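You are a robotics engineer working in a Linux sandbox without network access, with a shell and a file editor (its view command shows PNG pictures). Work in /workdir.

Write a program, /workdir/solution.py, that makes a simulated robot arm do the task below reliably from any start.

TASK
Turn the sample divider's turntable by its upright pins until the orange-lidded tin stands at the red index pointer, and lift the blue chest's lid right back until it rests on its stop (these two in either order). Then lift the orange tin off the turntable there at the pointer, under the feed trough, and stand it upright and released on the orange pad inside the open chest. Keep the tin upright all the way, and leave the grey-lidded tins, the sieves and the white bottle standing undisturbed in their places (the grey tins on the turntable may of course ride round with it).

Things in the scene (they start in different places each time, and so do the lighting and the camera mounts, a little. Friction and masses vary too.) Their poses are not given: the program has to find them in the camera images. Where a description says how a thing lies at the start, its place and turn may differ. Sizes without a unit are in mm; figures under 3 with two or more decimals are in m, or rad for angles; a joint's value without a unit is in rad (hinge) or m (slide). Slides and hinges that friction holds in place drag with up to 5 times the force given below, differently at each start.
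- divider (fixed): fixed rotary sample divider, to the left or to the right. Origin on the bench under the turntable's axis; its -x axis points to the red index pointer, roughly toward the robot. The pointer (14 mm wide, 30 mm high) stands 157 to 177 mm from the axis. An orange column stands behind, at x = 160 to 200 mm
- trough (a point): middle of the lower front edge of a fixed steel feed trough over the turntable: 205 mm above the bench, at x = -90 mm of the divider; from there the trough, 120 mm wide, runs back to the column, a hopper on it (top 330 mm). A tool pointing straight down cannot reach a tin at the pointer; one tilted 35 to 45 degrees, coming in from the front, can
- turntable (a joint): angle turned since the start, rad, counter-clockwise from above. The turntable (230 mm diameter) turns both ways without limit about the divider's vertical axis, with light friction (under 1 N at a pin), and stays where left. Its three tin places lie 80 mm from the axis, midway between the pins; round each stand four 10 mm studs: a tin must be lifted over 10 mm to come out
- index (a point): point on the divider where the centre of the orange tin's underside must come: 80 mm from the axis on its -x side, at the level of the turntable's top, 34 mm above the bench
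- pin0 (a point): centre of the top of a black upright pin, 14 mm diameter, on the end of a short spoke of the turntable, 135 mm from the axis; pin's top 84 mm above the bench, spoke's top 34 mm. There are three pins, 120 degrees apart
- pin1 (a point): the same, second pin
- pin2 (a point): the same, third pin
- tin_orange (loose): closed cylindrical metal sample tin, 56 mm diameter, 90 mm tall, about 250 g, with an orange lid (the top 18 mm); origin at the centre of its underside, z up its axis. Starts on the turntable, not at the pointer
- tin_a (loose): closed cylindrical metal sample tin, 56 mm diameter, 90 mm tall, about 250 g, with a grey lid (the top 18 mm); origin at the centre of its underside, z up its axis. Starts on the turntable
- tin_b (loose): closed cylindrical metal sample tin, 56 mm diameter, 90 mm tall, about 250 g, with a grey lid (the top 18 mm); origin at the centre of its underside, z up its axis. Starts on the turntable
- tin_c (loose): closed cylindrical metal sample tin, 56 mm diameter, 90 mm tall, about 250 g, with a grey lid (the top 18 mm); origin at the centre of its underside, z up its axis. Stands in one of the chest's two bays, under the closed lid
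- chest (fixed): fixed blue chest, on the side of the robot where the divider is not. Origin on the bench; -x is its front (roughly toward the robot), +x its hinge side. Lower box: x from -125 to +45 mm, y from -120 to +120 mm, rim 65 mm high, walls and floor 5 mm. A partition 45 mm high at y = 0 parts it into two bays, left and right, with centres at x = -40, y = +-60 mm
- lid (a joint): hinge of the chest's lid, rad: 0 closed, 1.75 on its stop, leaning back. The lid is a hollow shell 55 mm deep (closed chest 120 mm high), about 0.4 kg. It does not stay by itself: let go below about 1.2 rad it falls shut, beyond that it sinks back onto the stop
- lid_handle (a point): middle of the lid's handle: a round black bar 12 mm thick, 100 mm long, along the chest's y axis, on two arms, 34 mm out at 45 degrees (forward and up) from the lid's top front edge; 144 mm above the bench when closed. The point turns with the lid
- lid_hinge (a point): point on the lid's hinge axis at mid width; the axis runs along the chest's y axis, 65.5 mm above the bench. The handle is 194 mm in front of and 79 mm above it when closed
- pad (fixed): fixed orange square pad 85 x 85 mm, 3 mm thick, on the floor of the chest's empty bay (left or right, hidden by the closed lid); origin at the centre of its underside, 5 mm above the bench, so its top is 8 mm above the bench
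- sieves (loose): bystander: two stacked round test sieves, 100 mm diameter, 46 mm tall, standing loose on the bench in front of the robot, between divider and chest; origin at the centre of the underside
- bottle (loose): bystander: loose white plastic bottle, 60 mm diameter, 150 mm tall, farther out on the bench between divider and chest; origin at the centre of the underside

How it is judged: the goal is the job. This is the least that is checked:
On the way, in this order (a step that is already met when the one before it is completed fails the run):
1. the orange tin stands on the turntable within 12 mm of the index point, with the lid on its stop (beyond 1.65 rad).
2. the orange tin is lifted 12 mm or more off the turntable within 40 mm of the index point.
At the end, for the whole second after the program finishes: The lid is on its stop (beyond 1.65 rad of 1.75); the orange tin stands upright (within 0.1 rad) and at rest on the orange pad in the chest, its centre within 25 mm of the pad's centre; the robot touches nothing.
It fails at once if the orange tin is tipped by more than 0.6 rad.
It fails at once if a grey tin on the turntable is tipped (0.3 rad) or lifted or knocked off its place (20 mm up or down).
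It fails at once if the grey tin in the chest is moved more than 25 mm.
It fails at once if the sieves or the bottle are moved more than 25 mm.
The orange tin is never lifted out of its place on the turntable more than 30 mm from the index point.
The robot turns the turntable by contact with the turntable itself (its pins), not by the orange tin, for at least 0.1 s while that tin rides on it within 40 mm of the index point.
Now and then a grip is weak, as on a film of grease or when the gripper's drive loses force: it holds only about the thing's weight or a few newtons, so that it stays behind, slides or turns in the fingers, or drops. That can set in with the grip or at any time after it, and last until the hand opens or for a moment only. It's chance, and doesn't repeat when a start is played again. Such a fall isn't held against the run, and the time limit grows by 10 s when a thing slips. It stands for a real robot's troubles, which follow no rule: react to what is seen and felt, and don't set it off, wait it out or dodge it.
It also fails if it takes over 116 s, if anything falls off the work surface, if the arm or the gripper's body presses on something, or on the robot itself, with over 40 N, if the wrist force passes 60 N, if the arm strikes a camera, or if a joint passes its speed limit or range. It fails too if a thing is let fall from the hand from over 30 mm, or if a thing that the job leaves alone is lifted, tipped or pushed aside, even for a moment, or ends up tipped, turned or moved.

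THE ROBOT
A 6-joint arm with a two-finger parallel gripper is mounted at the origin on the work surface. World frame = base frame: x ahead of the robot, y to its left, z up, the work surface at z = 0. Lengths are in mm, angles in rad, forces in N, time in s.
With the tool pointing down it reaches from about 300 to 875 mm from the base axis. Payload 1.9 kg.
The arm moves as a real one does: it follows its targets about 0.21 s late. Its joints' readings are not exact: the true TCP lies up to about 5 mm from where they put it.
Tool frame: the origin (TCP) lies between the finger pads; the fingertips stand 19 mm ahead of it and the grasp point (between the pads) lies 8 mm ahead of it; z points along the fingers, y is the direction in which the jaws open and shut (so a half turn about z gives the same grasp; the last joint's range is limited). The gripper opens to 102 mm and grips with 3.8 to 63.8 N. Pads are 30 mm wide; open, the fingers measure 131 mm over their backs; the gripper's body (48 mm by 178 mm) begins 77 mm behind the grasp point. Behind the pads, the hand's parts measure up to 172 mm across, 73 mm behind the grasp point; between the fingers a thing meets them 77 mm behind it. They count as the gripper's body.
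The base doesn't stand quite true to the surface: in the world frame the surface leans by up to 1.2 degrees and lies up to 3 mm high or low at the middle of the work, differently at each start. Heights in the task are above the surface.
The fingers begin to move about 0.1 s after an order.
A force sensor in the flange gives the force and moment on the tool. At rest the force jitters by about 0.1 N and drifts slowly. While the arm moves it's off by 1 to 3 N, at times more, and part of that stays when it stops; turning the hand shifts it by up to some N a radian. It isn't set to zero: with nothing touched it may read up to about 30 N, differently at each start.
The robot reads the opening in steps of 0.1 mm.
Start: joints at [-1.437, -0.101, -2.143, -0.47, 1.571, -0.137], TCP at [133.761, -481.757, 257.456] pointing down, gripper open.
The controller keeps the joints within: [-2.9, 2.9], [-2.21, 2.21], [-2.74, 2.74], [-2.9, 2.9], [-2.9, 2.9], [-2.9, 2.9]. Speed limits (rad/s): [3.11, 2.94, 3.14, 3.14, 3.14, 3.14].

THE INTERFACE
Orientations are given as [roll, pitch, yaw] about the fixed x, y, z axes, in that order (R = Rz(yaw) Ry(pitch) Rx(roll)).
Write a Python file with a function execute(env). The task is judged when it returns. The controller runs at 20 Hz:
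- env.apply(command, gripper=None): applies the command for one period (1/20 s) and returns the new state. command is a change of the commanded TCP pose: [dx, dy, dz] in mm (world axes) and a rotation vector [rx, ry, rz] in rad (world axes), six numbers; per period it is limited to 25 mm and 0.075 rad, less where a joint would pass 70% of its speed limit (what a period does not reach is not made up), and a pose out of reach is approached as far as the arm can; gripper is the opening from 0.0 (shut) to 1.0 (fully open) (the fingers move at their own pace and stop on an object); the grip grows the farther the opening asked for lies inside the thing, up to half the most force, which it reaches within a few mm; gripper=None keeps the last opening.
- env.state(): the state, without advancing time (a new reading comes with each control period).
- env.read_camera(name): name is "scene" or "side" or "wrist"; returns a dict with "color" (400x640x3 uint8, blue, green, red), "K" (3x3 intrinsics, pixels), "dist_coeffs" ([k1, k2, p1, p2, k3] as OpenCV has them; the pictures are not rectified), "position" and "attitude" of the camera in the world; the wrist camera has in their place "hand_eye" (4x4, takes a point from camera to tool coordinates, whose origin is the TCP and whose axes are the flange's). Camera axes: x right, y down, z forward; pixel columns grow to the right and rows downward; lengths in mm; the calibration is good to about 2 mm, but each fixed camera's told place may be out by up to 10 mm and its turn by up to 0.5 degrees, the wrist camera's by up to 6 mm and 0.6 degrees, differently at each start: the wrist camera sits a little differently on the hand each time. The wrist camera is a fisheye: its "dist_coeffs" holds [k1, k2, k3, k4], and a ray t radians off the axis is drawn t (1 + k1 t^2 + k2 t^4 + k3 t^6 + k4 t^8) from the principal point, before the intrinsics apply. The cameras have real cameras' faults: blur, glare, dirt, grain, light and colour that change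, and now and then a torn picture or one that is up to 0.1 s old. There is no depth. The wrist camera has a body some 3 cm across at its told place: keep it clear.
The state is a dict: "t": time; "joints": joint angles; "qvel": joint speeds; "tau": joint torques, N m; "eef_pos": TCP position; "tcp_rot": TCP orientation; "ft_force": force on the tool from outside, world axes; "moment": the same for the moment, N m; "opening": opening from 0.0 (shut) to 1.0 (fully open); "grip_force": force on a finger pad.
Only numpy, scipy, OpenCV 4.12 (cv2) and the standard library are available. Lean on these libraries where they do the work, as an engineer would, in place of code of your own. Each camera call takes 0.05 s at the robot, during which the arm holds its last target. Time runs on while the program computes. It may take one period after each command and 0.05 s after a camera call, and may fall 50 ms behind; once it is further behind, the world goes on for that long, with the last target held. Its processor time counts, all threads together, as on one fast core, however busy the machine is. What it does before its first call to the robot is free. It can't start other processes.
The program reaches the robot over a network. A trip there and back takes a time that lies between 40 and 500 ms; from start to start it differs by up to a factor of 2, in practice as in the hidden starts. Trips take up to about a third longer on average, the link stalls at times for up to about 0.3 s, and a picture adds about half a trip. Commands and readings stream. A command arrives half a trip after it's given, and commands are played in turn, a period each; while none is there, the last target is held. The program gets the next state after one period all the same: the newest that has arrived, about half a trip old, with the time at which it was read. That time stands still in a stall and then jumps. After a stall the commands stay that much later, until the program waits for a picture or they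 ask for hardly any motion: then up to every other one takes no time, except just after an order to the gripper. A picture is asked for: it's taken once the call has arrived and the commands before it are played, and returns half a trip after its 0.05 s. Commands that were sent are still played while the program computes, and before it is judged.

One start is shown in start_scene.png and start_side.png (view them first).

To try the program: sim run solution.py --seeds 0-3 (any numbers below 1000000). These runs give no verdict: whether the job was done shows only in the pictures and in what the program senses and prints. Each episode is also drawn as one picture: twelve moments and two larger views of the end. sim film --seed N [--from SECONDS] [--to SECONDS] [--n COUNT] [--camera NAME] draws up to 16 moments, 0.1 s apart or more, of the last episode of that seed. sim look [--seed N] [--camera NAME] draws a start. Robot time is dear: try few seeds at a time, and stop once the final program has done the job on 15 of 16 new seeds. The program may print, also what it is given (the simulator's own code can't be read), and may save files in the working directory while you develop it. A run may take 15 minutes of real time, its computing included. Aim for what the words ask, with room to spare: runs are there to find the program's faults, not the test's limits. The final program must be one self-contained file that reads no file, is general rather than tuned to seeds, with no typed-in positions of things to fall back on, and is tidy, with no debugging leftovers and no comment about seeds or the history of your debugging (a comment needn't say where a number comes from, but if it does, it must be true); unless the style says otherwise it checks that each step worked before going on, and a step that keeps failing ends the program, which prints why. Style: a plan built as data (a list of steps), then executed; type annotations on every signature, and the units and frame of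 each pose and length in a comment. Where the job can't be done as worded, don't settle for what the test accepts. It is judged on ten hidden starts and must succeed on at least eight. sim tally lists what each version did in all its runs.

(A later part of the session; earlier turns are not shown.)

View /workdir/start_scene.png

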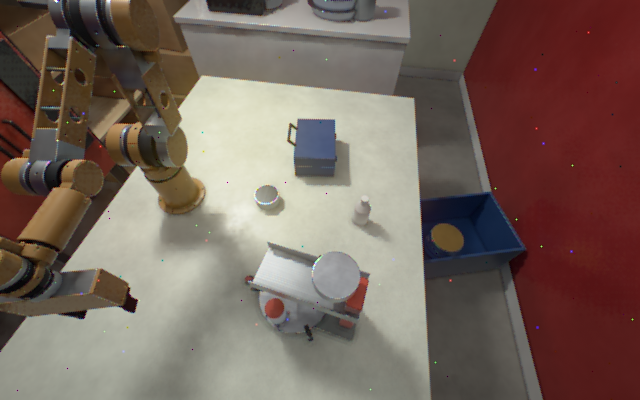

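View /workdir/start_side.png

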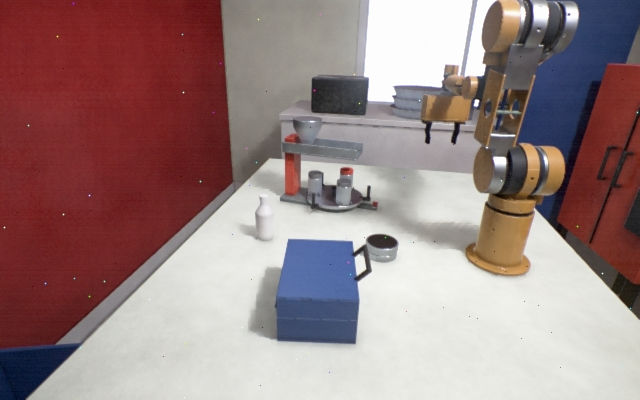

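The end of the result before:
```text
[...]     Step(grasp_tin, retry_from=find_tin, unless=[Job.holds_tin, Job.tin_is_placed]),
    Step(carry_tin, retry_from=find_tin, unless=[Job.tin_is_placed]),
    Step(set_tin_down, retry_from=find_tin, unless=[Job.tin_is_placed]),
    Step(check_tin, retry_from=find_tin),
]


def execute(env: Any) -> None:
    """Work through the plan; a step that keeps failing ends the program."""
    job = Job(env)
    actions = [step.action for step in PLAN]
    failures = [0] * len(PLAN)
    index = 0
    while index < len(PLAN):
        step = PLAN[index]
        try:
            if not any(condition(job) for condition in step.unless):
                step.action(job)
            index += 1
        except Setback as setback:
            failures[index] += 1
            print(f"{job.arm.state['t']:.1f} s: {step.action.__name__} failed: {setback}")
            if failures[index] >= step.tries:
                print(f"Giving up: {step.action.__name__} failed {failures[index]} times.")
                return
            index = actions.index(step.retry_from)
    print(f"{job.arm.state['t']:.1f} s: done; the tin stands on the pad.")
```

```bash
cd /workdir && md5sum solution.py && sim run solution.py --seeds 100-103
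```

```text
24c799f6929d40d27c95dfa8af1c886e  solution.py
seed 100: ran (73.94 s, 3.75 s of it while the program computed)
  peaks (forces smoothed over 0.04 s; joint_speed as a share of its limit): {'wrist_N': 6.75, 'joint_speed': 0.41}
  printed:
    72.4 s: done; the tin stands on the pad.
seed 101: ran (74.39 s, 3.96 s of it while the program computed)
  peaks (forces smoothed over 0.04 s; joint_speed as a share of its limit): {'wrist_N': 6.27, 'joint_speed': 0.41}
  printed:
    72.9 s: done; the tin stands on the pad.
seed 102: ran (69.28 s, 4.48 s of it while the program computed)
  peaks (forces smoothed over 0.04 s; joint_speed as a share of its limit): {'wrist_N': 6.57, 'joint_speed': 0.41}
  printed:
    67.8 s: done; the tin stands on the pad.
seed 103: ran (76.08 s, 5.45 s of it while the program computed)
  peaks (forces smoothed over 0.04 s; joint_speed as a share of its limit): {'wrist_N': 5.71, 'joint_speed': 0.4}
  printed:
    74.6 s: done; the tin stands on the pad.
seed 100 drawn, picture: /workdir/pics/film_44_100.png
seed 101 drawn, picture: /workdir/pics/film_44_101.png
seed 102 drawn, picture: /workdir/pics/film_44_102.png
seed 103 drawn, picture: /workdir/pics/film_44_103.png
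4 run
```

View /workdir/pics/film_44_100.png

```bash
cd /workdir && cat > dev/ends.py <<'E'
import sys,glob,cv2,numpy as np
ims=[]
for s in sys.argv[1:]:
    f=sorted(glob.glob(f'pics/film_*_{s}.png'),key=lambda p:int(p.split('_')[1]))[-1]
    im=cv2.imread(f)[675:]
    cv2.putText(im,s,(10,60),0,1.2,(0,0,255),2); ims.append(im)
cv2.imwrite('pics/ends.png',np.vstack(ims))
E
python3 dev/ends.py 101 102 103
```

View /workdir/pics/ends.png

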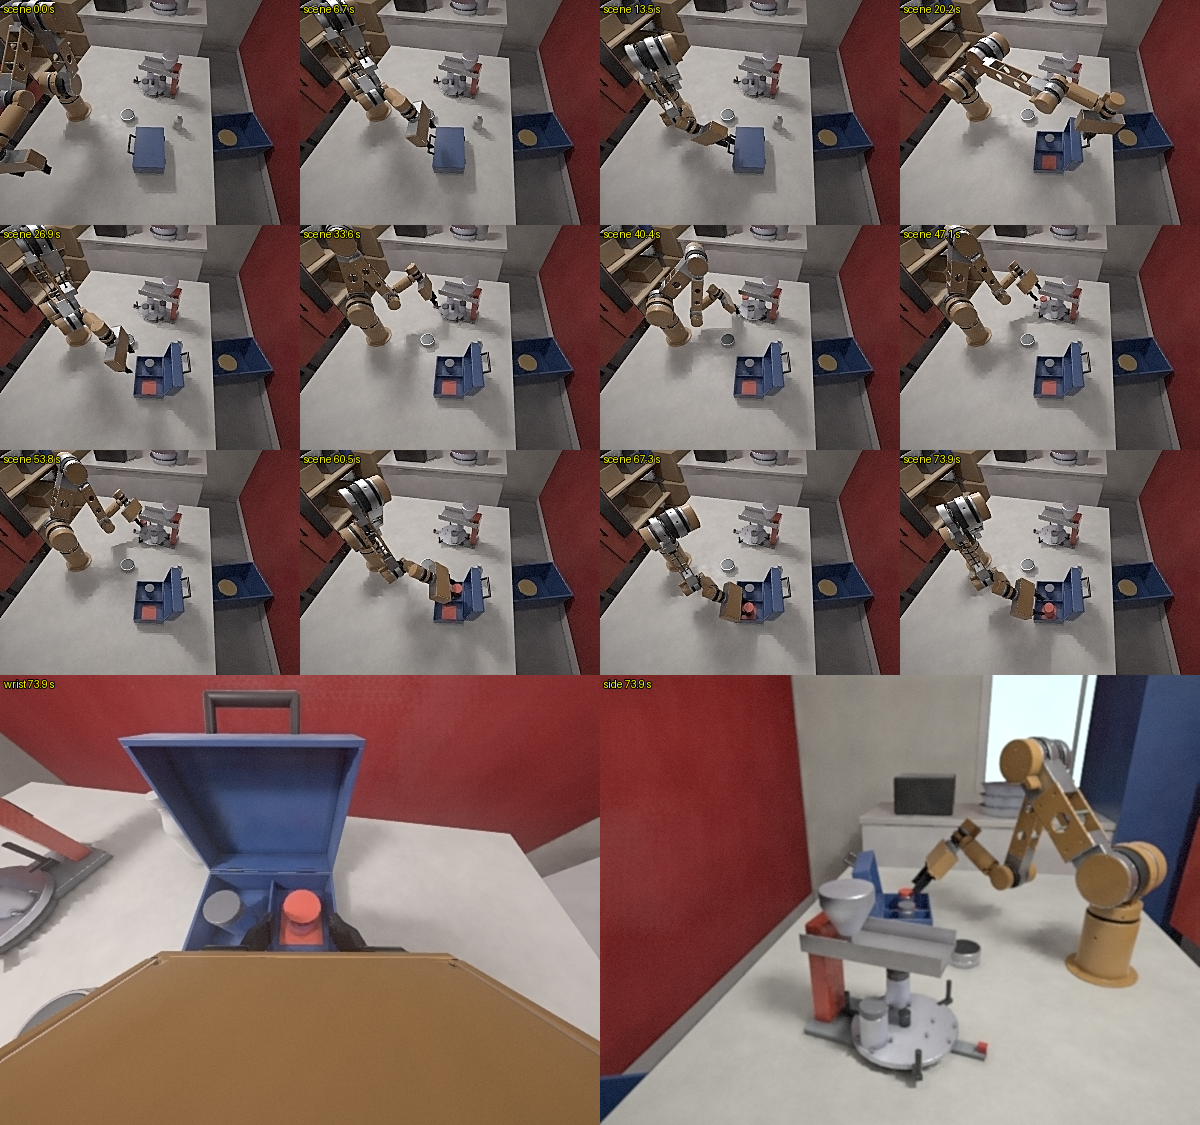

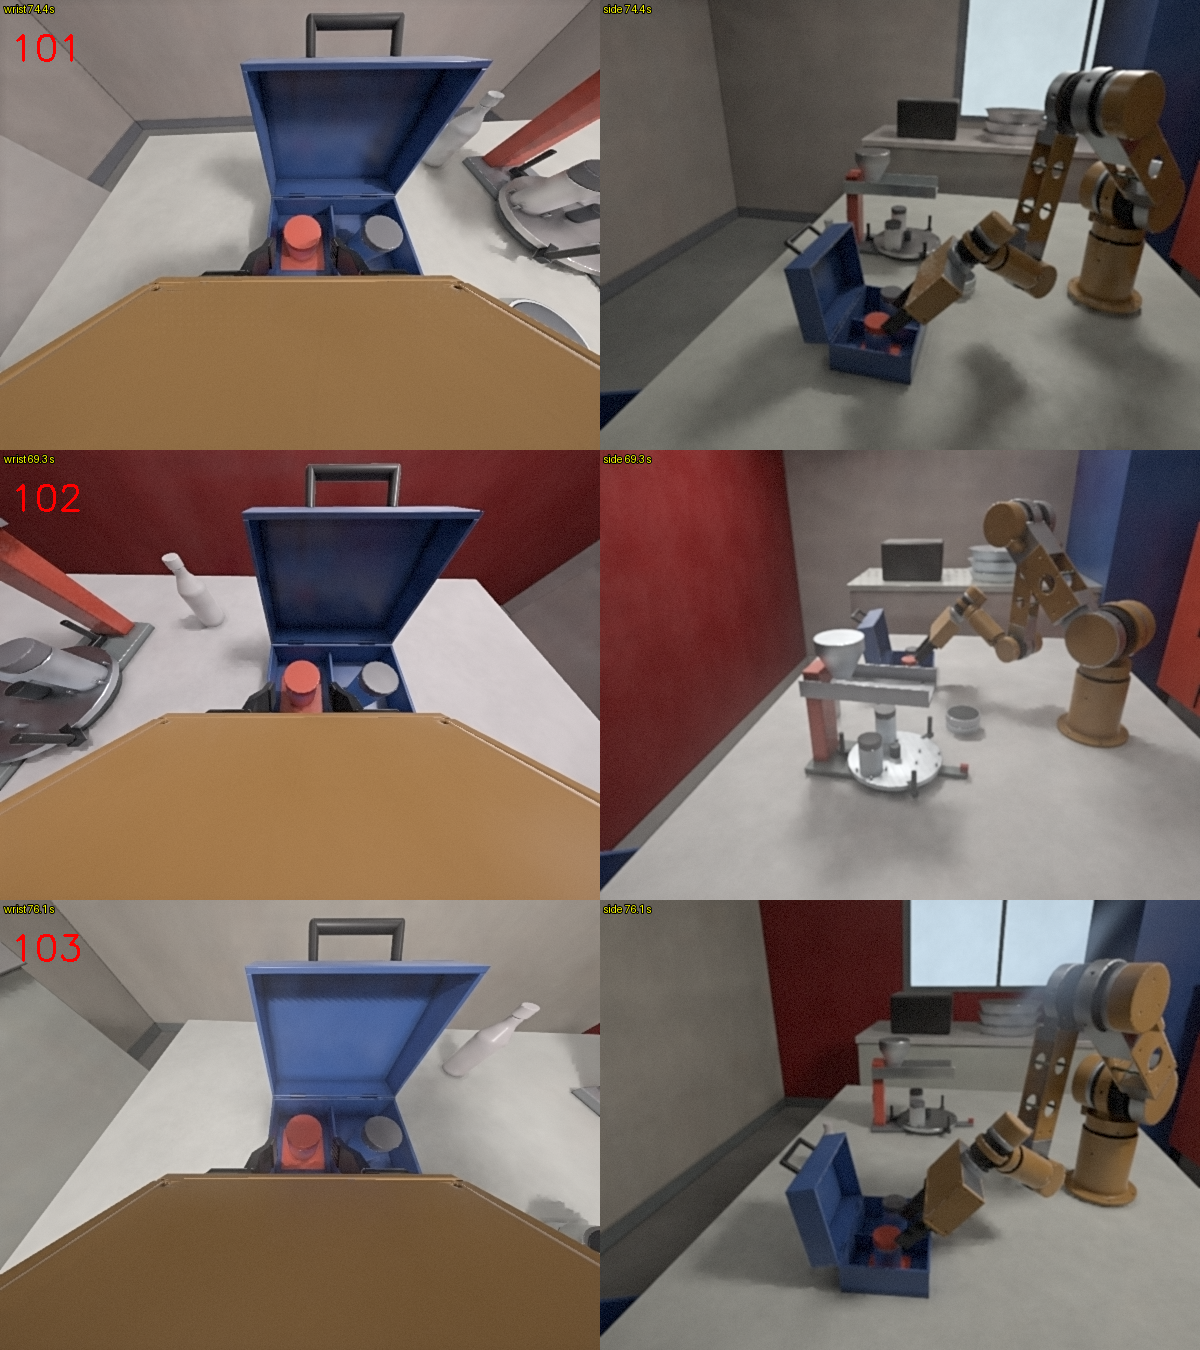

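```bash
cd /workdir && sim run solution.py --seeds 104-107 && python3 dev/ends.py 104 105 106 107
```

View /workdir/pics/ends.png

```text
seed 104: ran (72.39 s, 4.51 s of it while the program computed)
  peaks (forces smoothed over 0.04 s; joint_speed as a share of its limit): {'wrist_N': 7.53, 'joint_speed': 0.41}
  printed:
    70.9 s: done; the tin stands on the pad.
seed 105: ran (72.68 s, 6.04 s of it while the program computed)
  peaks (forces smoothed over 0.04 s; joint_speed as a share of its limit): {'wrist_N': 6.09, 'joint_speed': 0.41}
  printed:
    71.2 s: done; the tin stands on the pad.
seed 106: ran (71.1 s, 4.88 s of it while the program computed)
  peaks (forces smoothed over 0.04 s; joint_speed as a share of its limit): {'wrist_N': 6.72, 'joint_speed': 0.41}
  printed:
    69.6 s: done; the tin stands on the pad.
seed 107: ran (69.38 s, 4.57 s of it while the program computed)
  peaks (forces smoothed over 0.04 s; joint_speed as a share of its limit): {'wrist_N': 7.19, 'joint_speed': 0.41}
  printed:
    67.9 s: done; the tin stands on the pad.
seed 104 drawn, picture: /workdir/pics/film_48_104.png
seed 105 drawn, picture: /workdir/pics/film_48_105.png
seed 106 drawn, picture: /workdir/pics/film_48_106.png
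seed 107 drawn, picture: /workdir/pics/film_48_107.png
4 run
```

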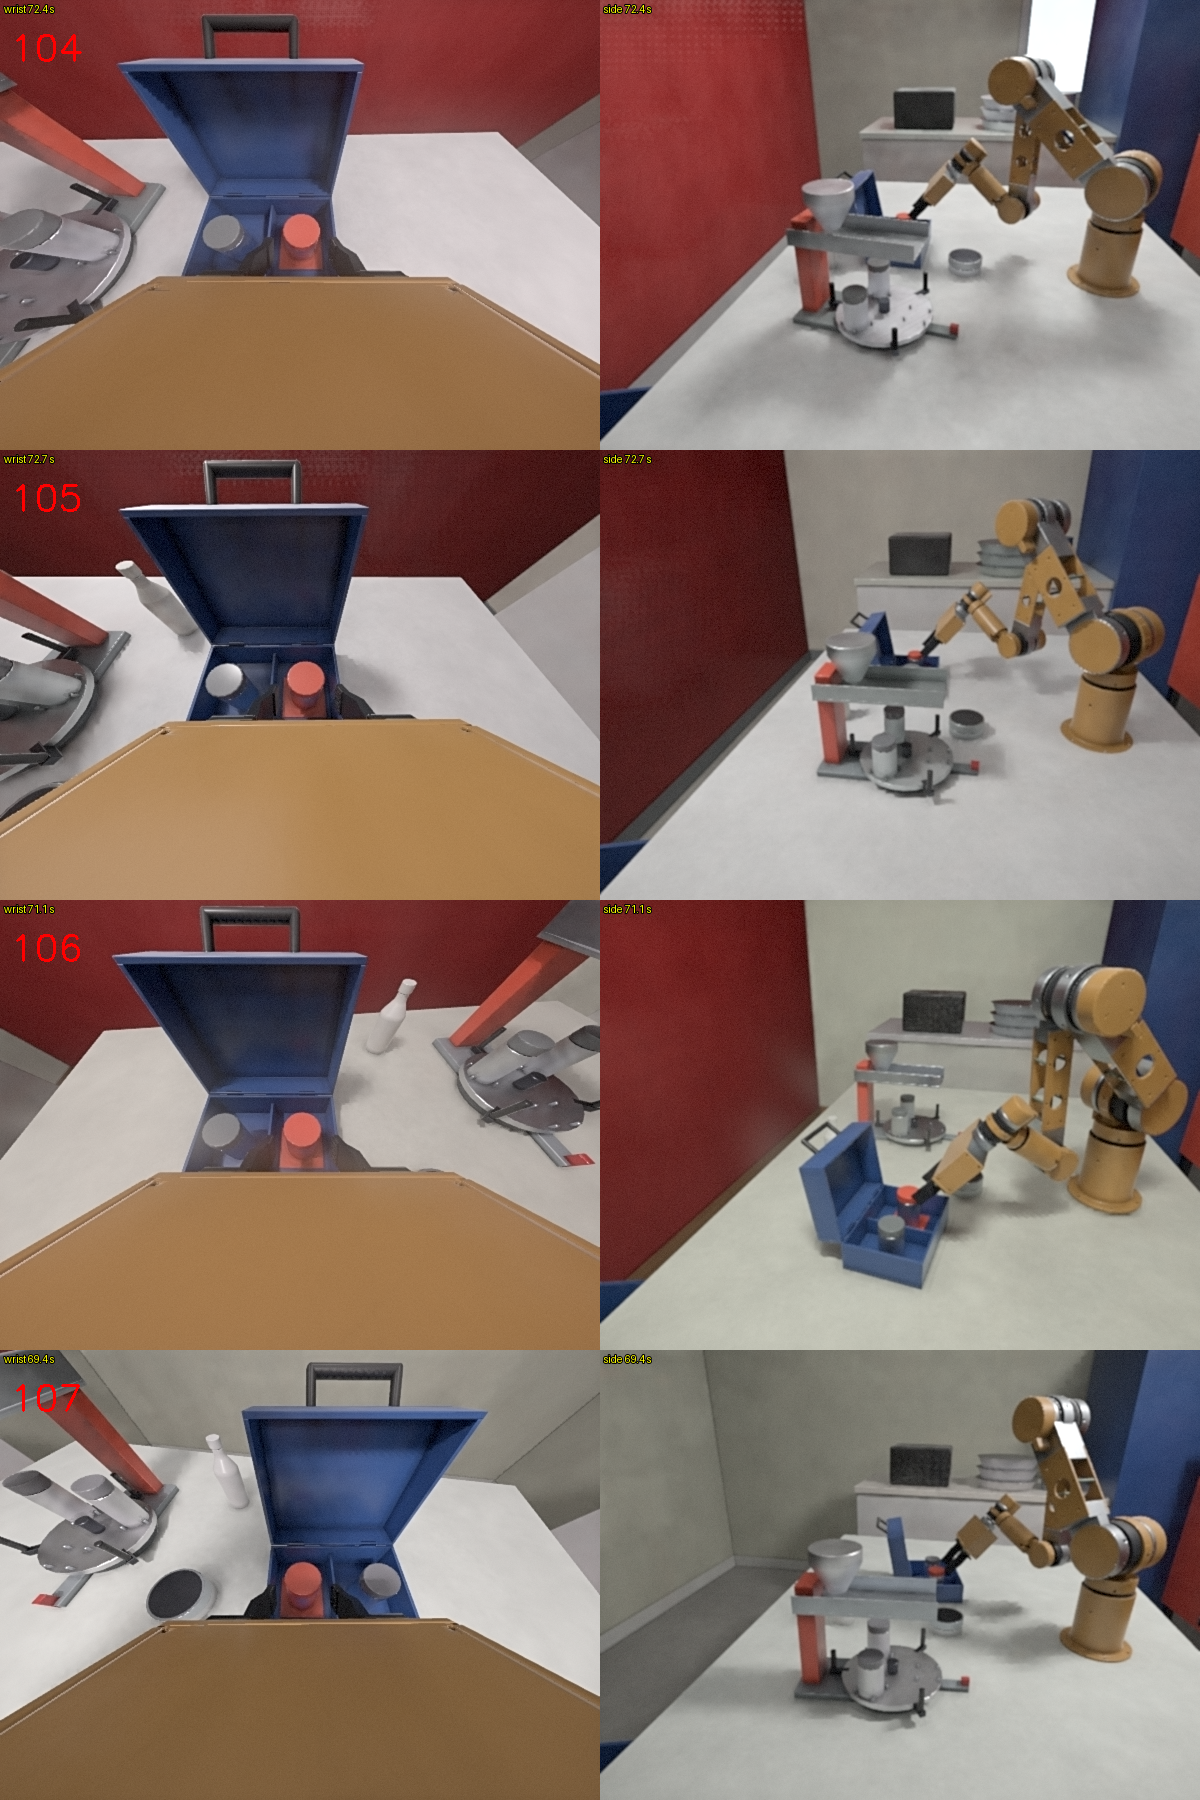

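```bash
cd /workdir && sim run solution.py --seeds 108-111 && python3 dev/ends.py 108 109 110 111
```

View /workdir/pics/ends.png

```text
seed 108: ran (74.05 s, 6.79 s of it while the program computed)
  peaks (forces smoothed over 0.04 s; joint_speed as a share of its limit): {'wrist_N': 5.69, 'joint_speed': 0.41}
  printed:
    72.6 s: done; the tin stands on the pad.
seed 109: ran (73.8 s, 5.12 s of it while the program computed)
  peaks (forces smoothed over 0.04 s; joint_speed as a share of its limit): {'wrist_N': 6.75, 'joint_speed': 0.41}
  printed:
    72.3 s: done; the tin stands on the pad.
seed 110: ran (71.34 s, 4.4 s of it while the program computed)
  peaks (forces smoothed over 0.04 s; joint_speed as a share of its limit): {'wrist_N': 6.24, 'joint_speed': 0.41}
  printed:
    69.9 s: done; the tin stands on the pad.
seed 111: ran (69.19 s, 4.18 s of it while the program computed)
  peaks (forces smoothed over 0.04 s; joint_speed as a share of its limit): {'wrist_N': 5.31, 'joint_speed': 0.41}
  printed:
    67.7 s: done; the tin stands on the pad.
seed 108 drawn, picture: /workdir/pics/film_52_108.png
seed 109 drawn, picture: /workdir/pics/film_52_109.png
seed 110 drawn, picture: /workdir/pics/film_52_110.png
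seed 111 drawn, picture: /workdir/pics/film_52_111.png
4 run
```

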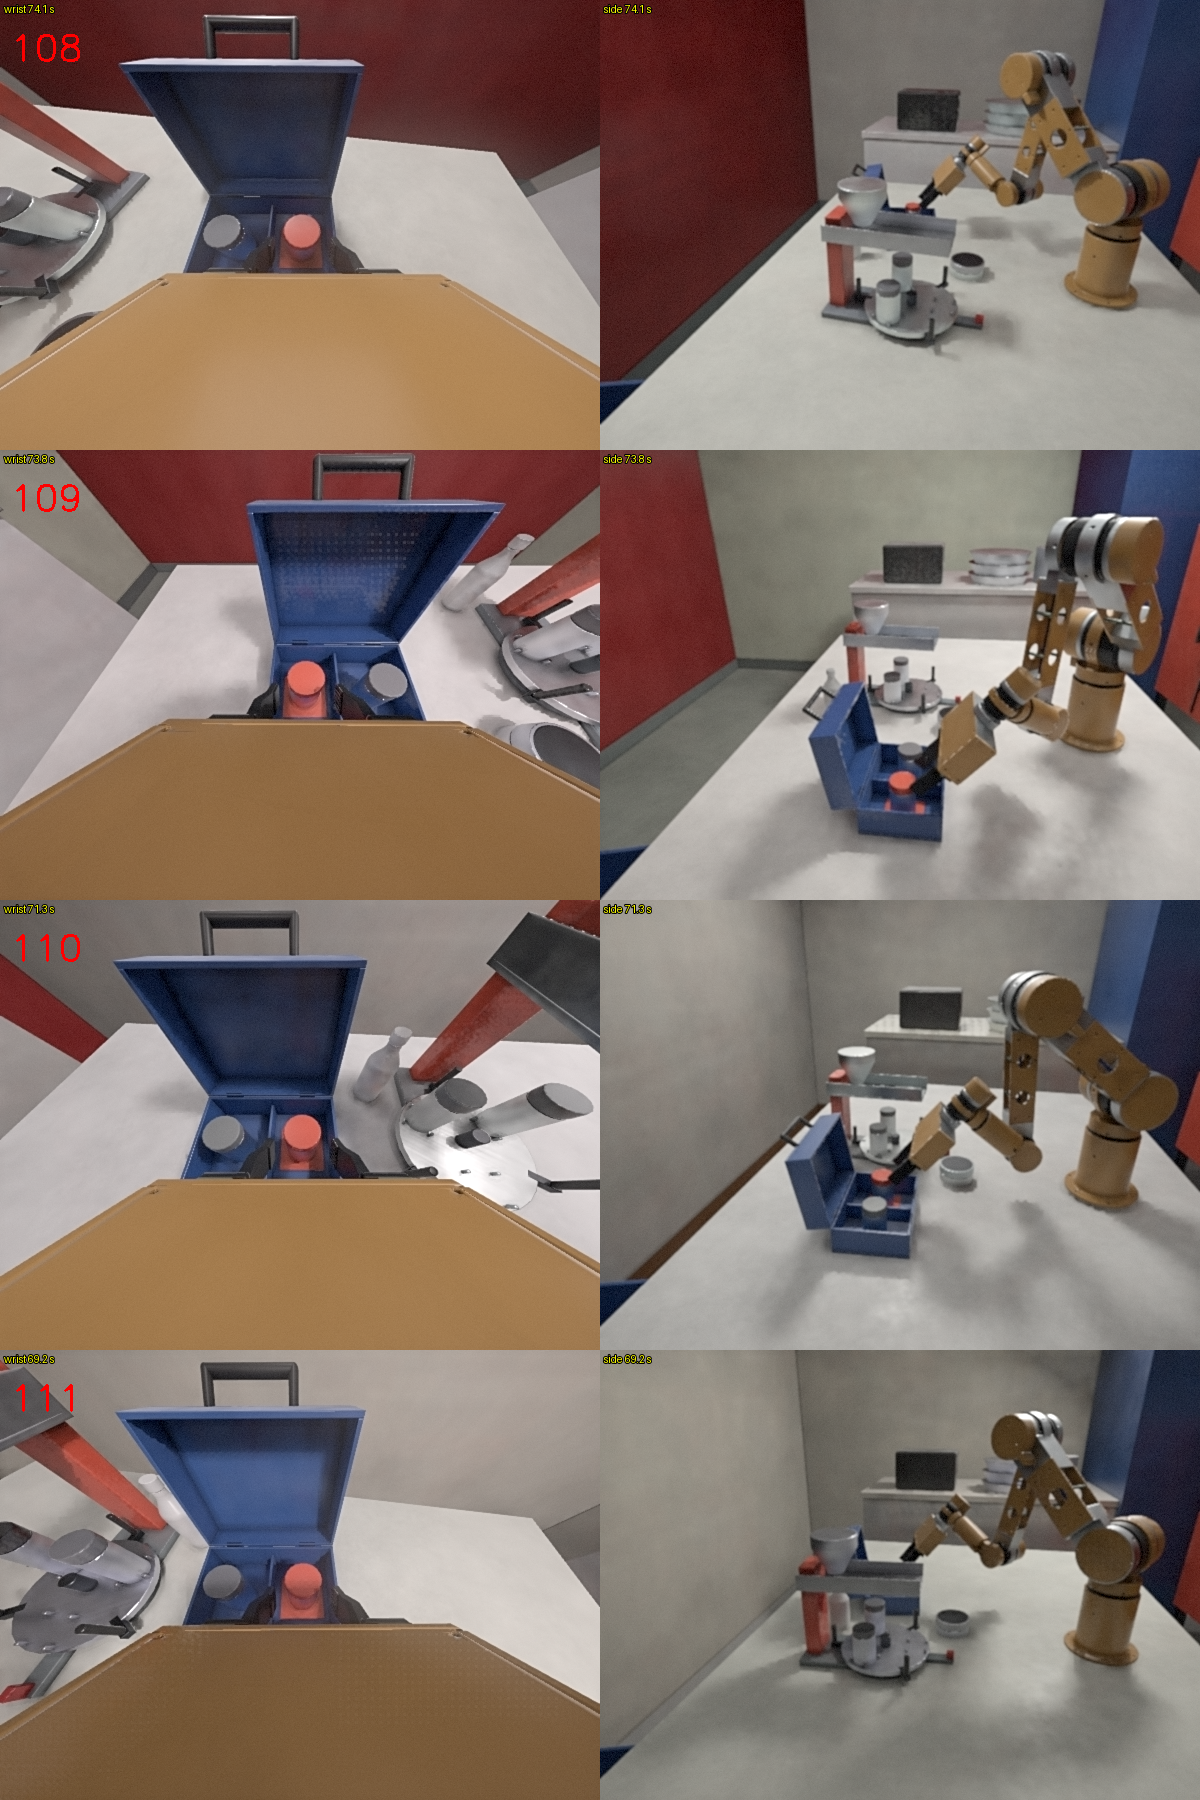

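```bash
cd /workdir && sim run solution.py --seeds 112-115 && python3 dev/ends.py 112 113 114 115; sim tally | tail -3; md5sum solution.py
```

View /workdir/pics/ends.png

```text
seed 112: ran (68.93 s, 4.88 s of it while the program computed)
  peaks (forces smoothed over 0.04 s; joint_speed as a share of its limit): {'wrist_N': 6.58, 'joint_speed': 0.41}
  printed:
    67.4 s: done; the tin stands on the pad.
seed 113: ran (77.23 s, 4.9 s of it while the program computed)
  peaks (forces smoothed over 0.04 s; joint_speed as a share of its limit): {'wrist_N': 7.44, 'joint_speed': 0.41}
  printed:
    75.7 s: done; the tin stands on the pad.
seed 114: ran (75.38 s, 5.29 s of it while the program computed)
  peaks (forces smoothed over 0.04 s; joint_speed as a share of its limit): {'wrist_N': 7.33, 'joint_speed': 0.4}
  printed:
    73.9 s: done; the tin stands on the pad.
seed 115: ran (88.33 s, 5.32 s of it while the program computed)
  peaks (forces smoothed over 0.04 s; joint_speed as a share of its limit): {'wrist_N': 5.51, 'joint_speed': 0.41}
  printed:
    61.7 s: grasp_tin failed: the wrist camera does not show the tin where it is expected
    74.3 s: grasp_tin failed: the wrist camera does not show the tin where it is expected
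    86.8 s: grasp_tin failed: the wrist camera does not show the tin where it is expected
    Giving up: grasp_tin failed 3 times.
seed 112 drawn, picture: /workdir/pics/film_56_112.png
seed 113 drawn, picture: /workdir/pics/film_56_113.png
seed 114 drawn, picture: /workdir/pics/film_56_114.png
seed 115 drawn, picture: /workdir/pics/film_56_115.png
4 run
version 9, dev/faulted.py: 2 runs, on seeds 15,17; peak wrist force 8 N, highest fall 3 mm, largest shift of a thing to be left alone 0 mm
version 10, dev/faulted.py: 1 runs, on seeds 17; peak wrist force 7 N, highest fall 2 mm, largest shift of a thing to be left alone 0 mm
version 11, solution.py as it stands: 16 runs, on seeds 100-115; peak wrist force 8 N, highest fall 1 mm, largest shift of a thing to be left alone 0 mm
24c799f6929d40d27c95dfa8af1c886e  solution.py
```

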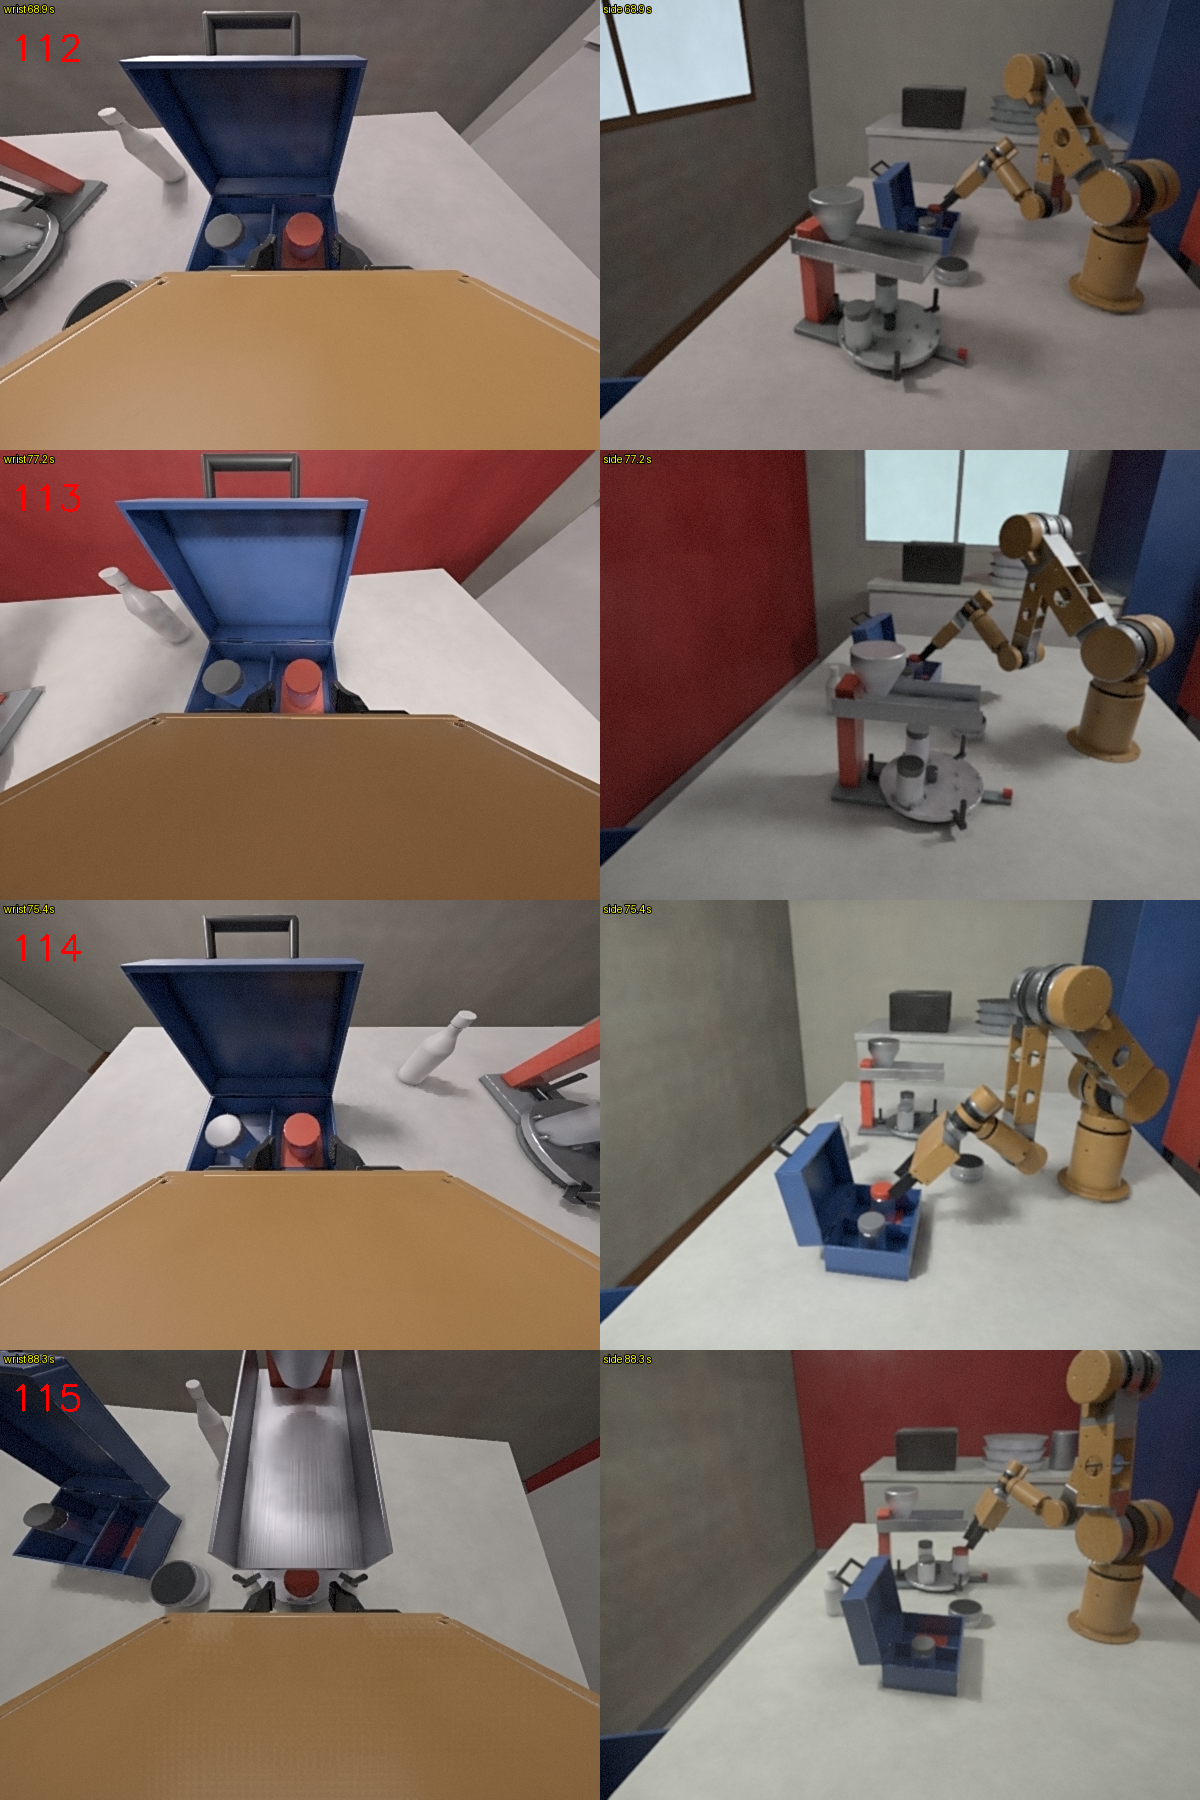

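```bash
cd /workdir && sim film --seed 115 --from 50 --to 63 --n 12 --camera wrist
```

```text
picture: /workdir/pics/part_1_115.png
```

View /workdir/pics/part_1_115.png

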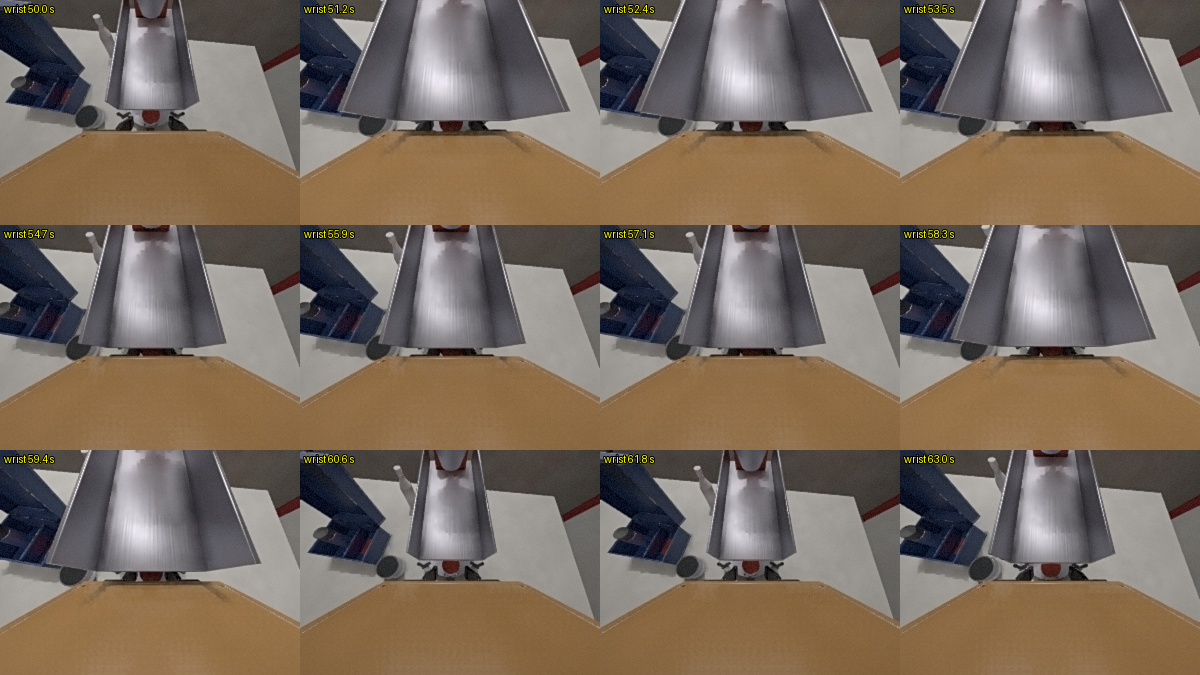

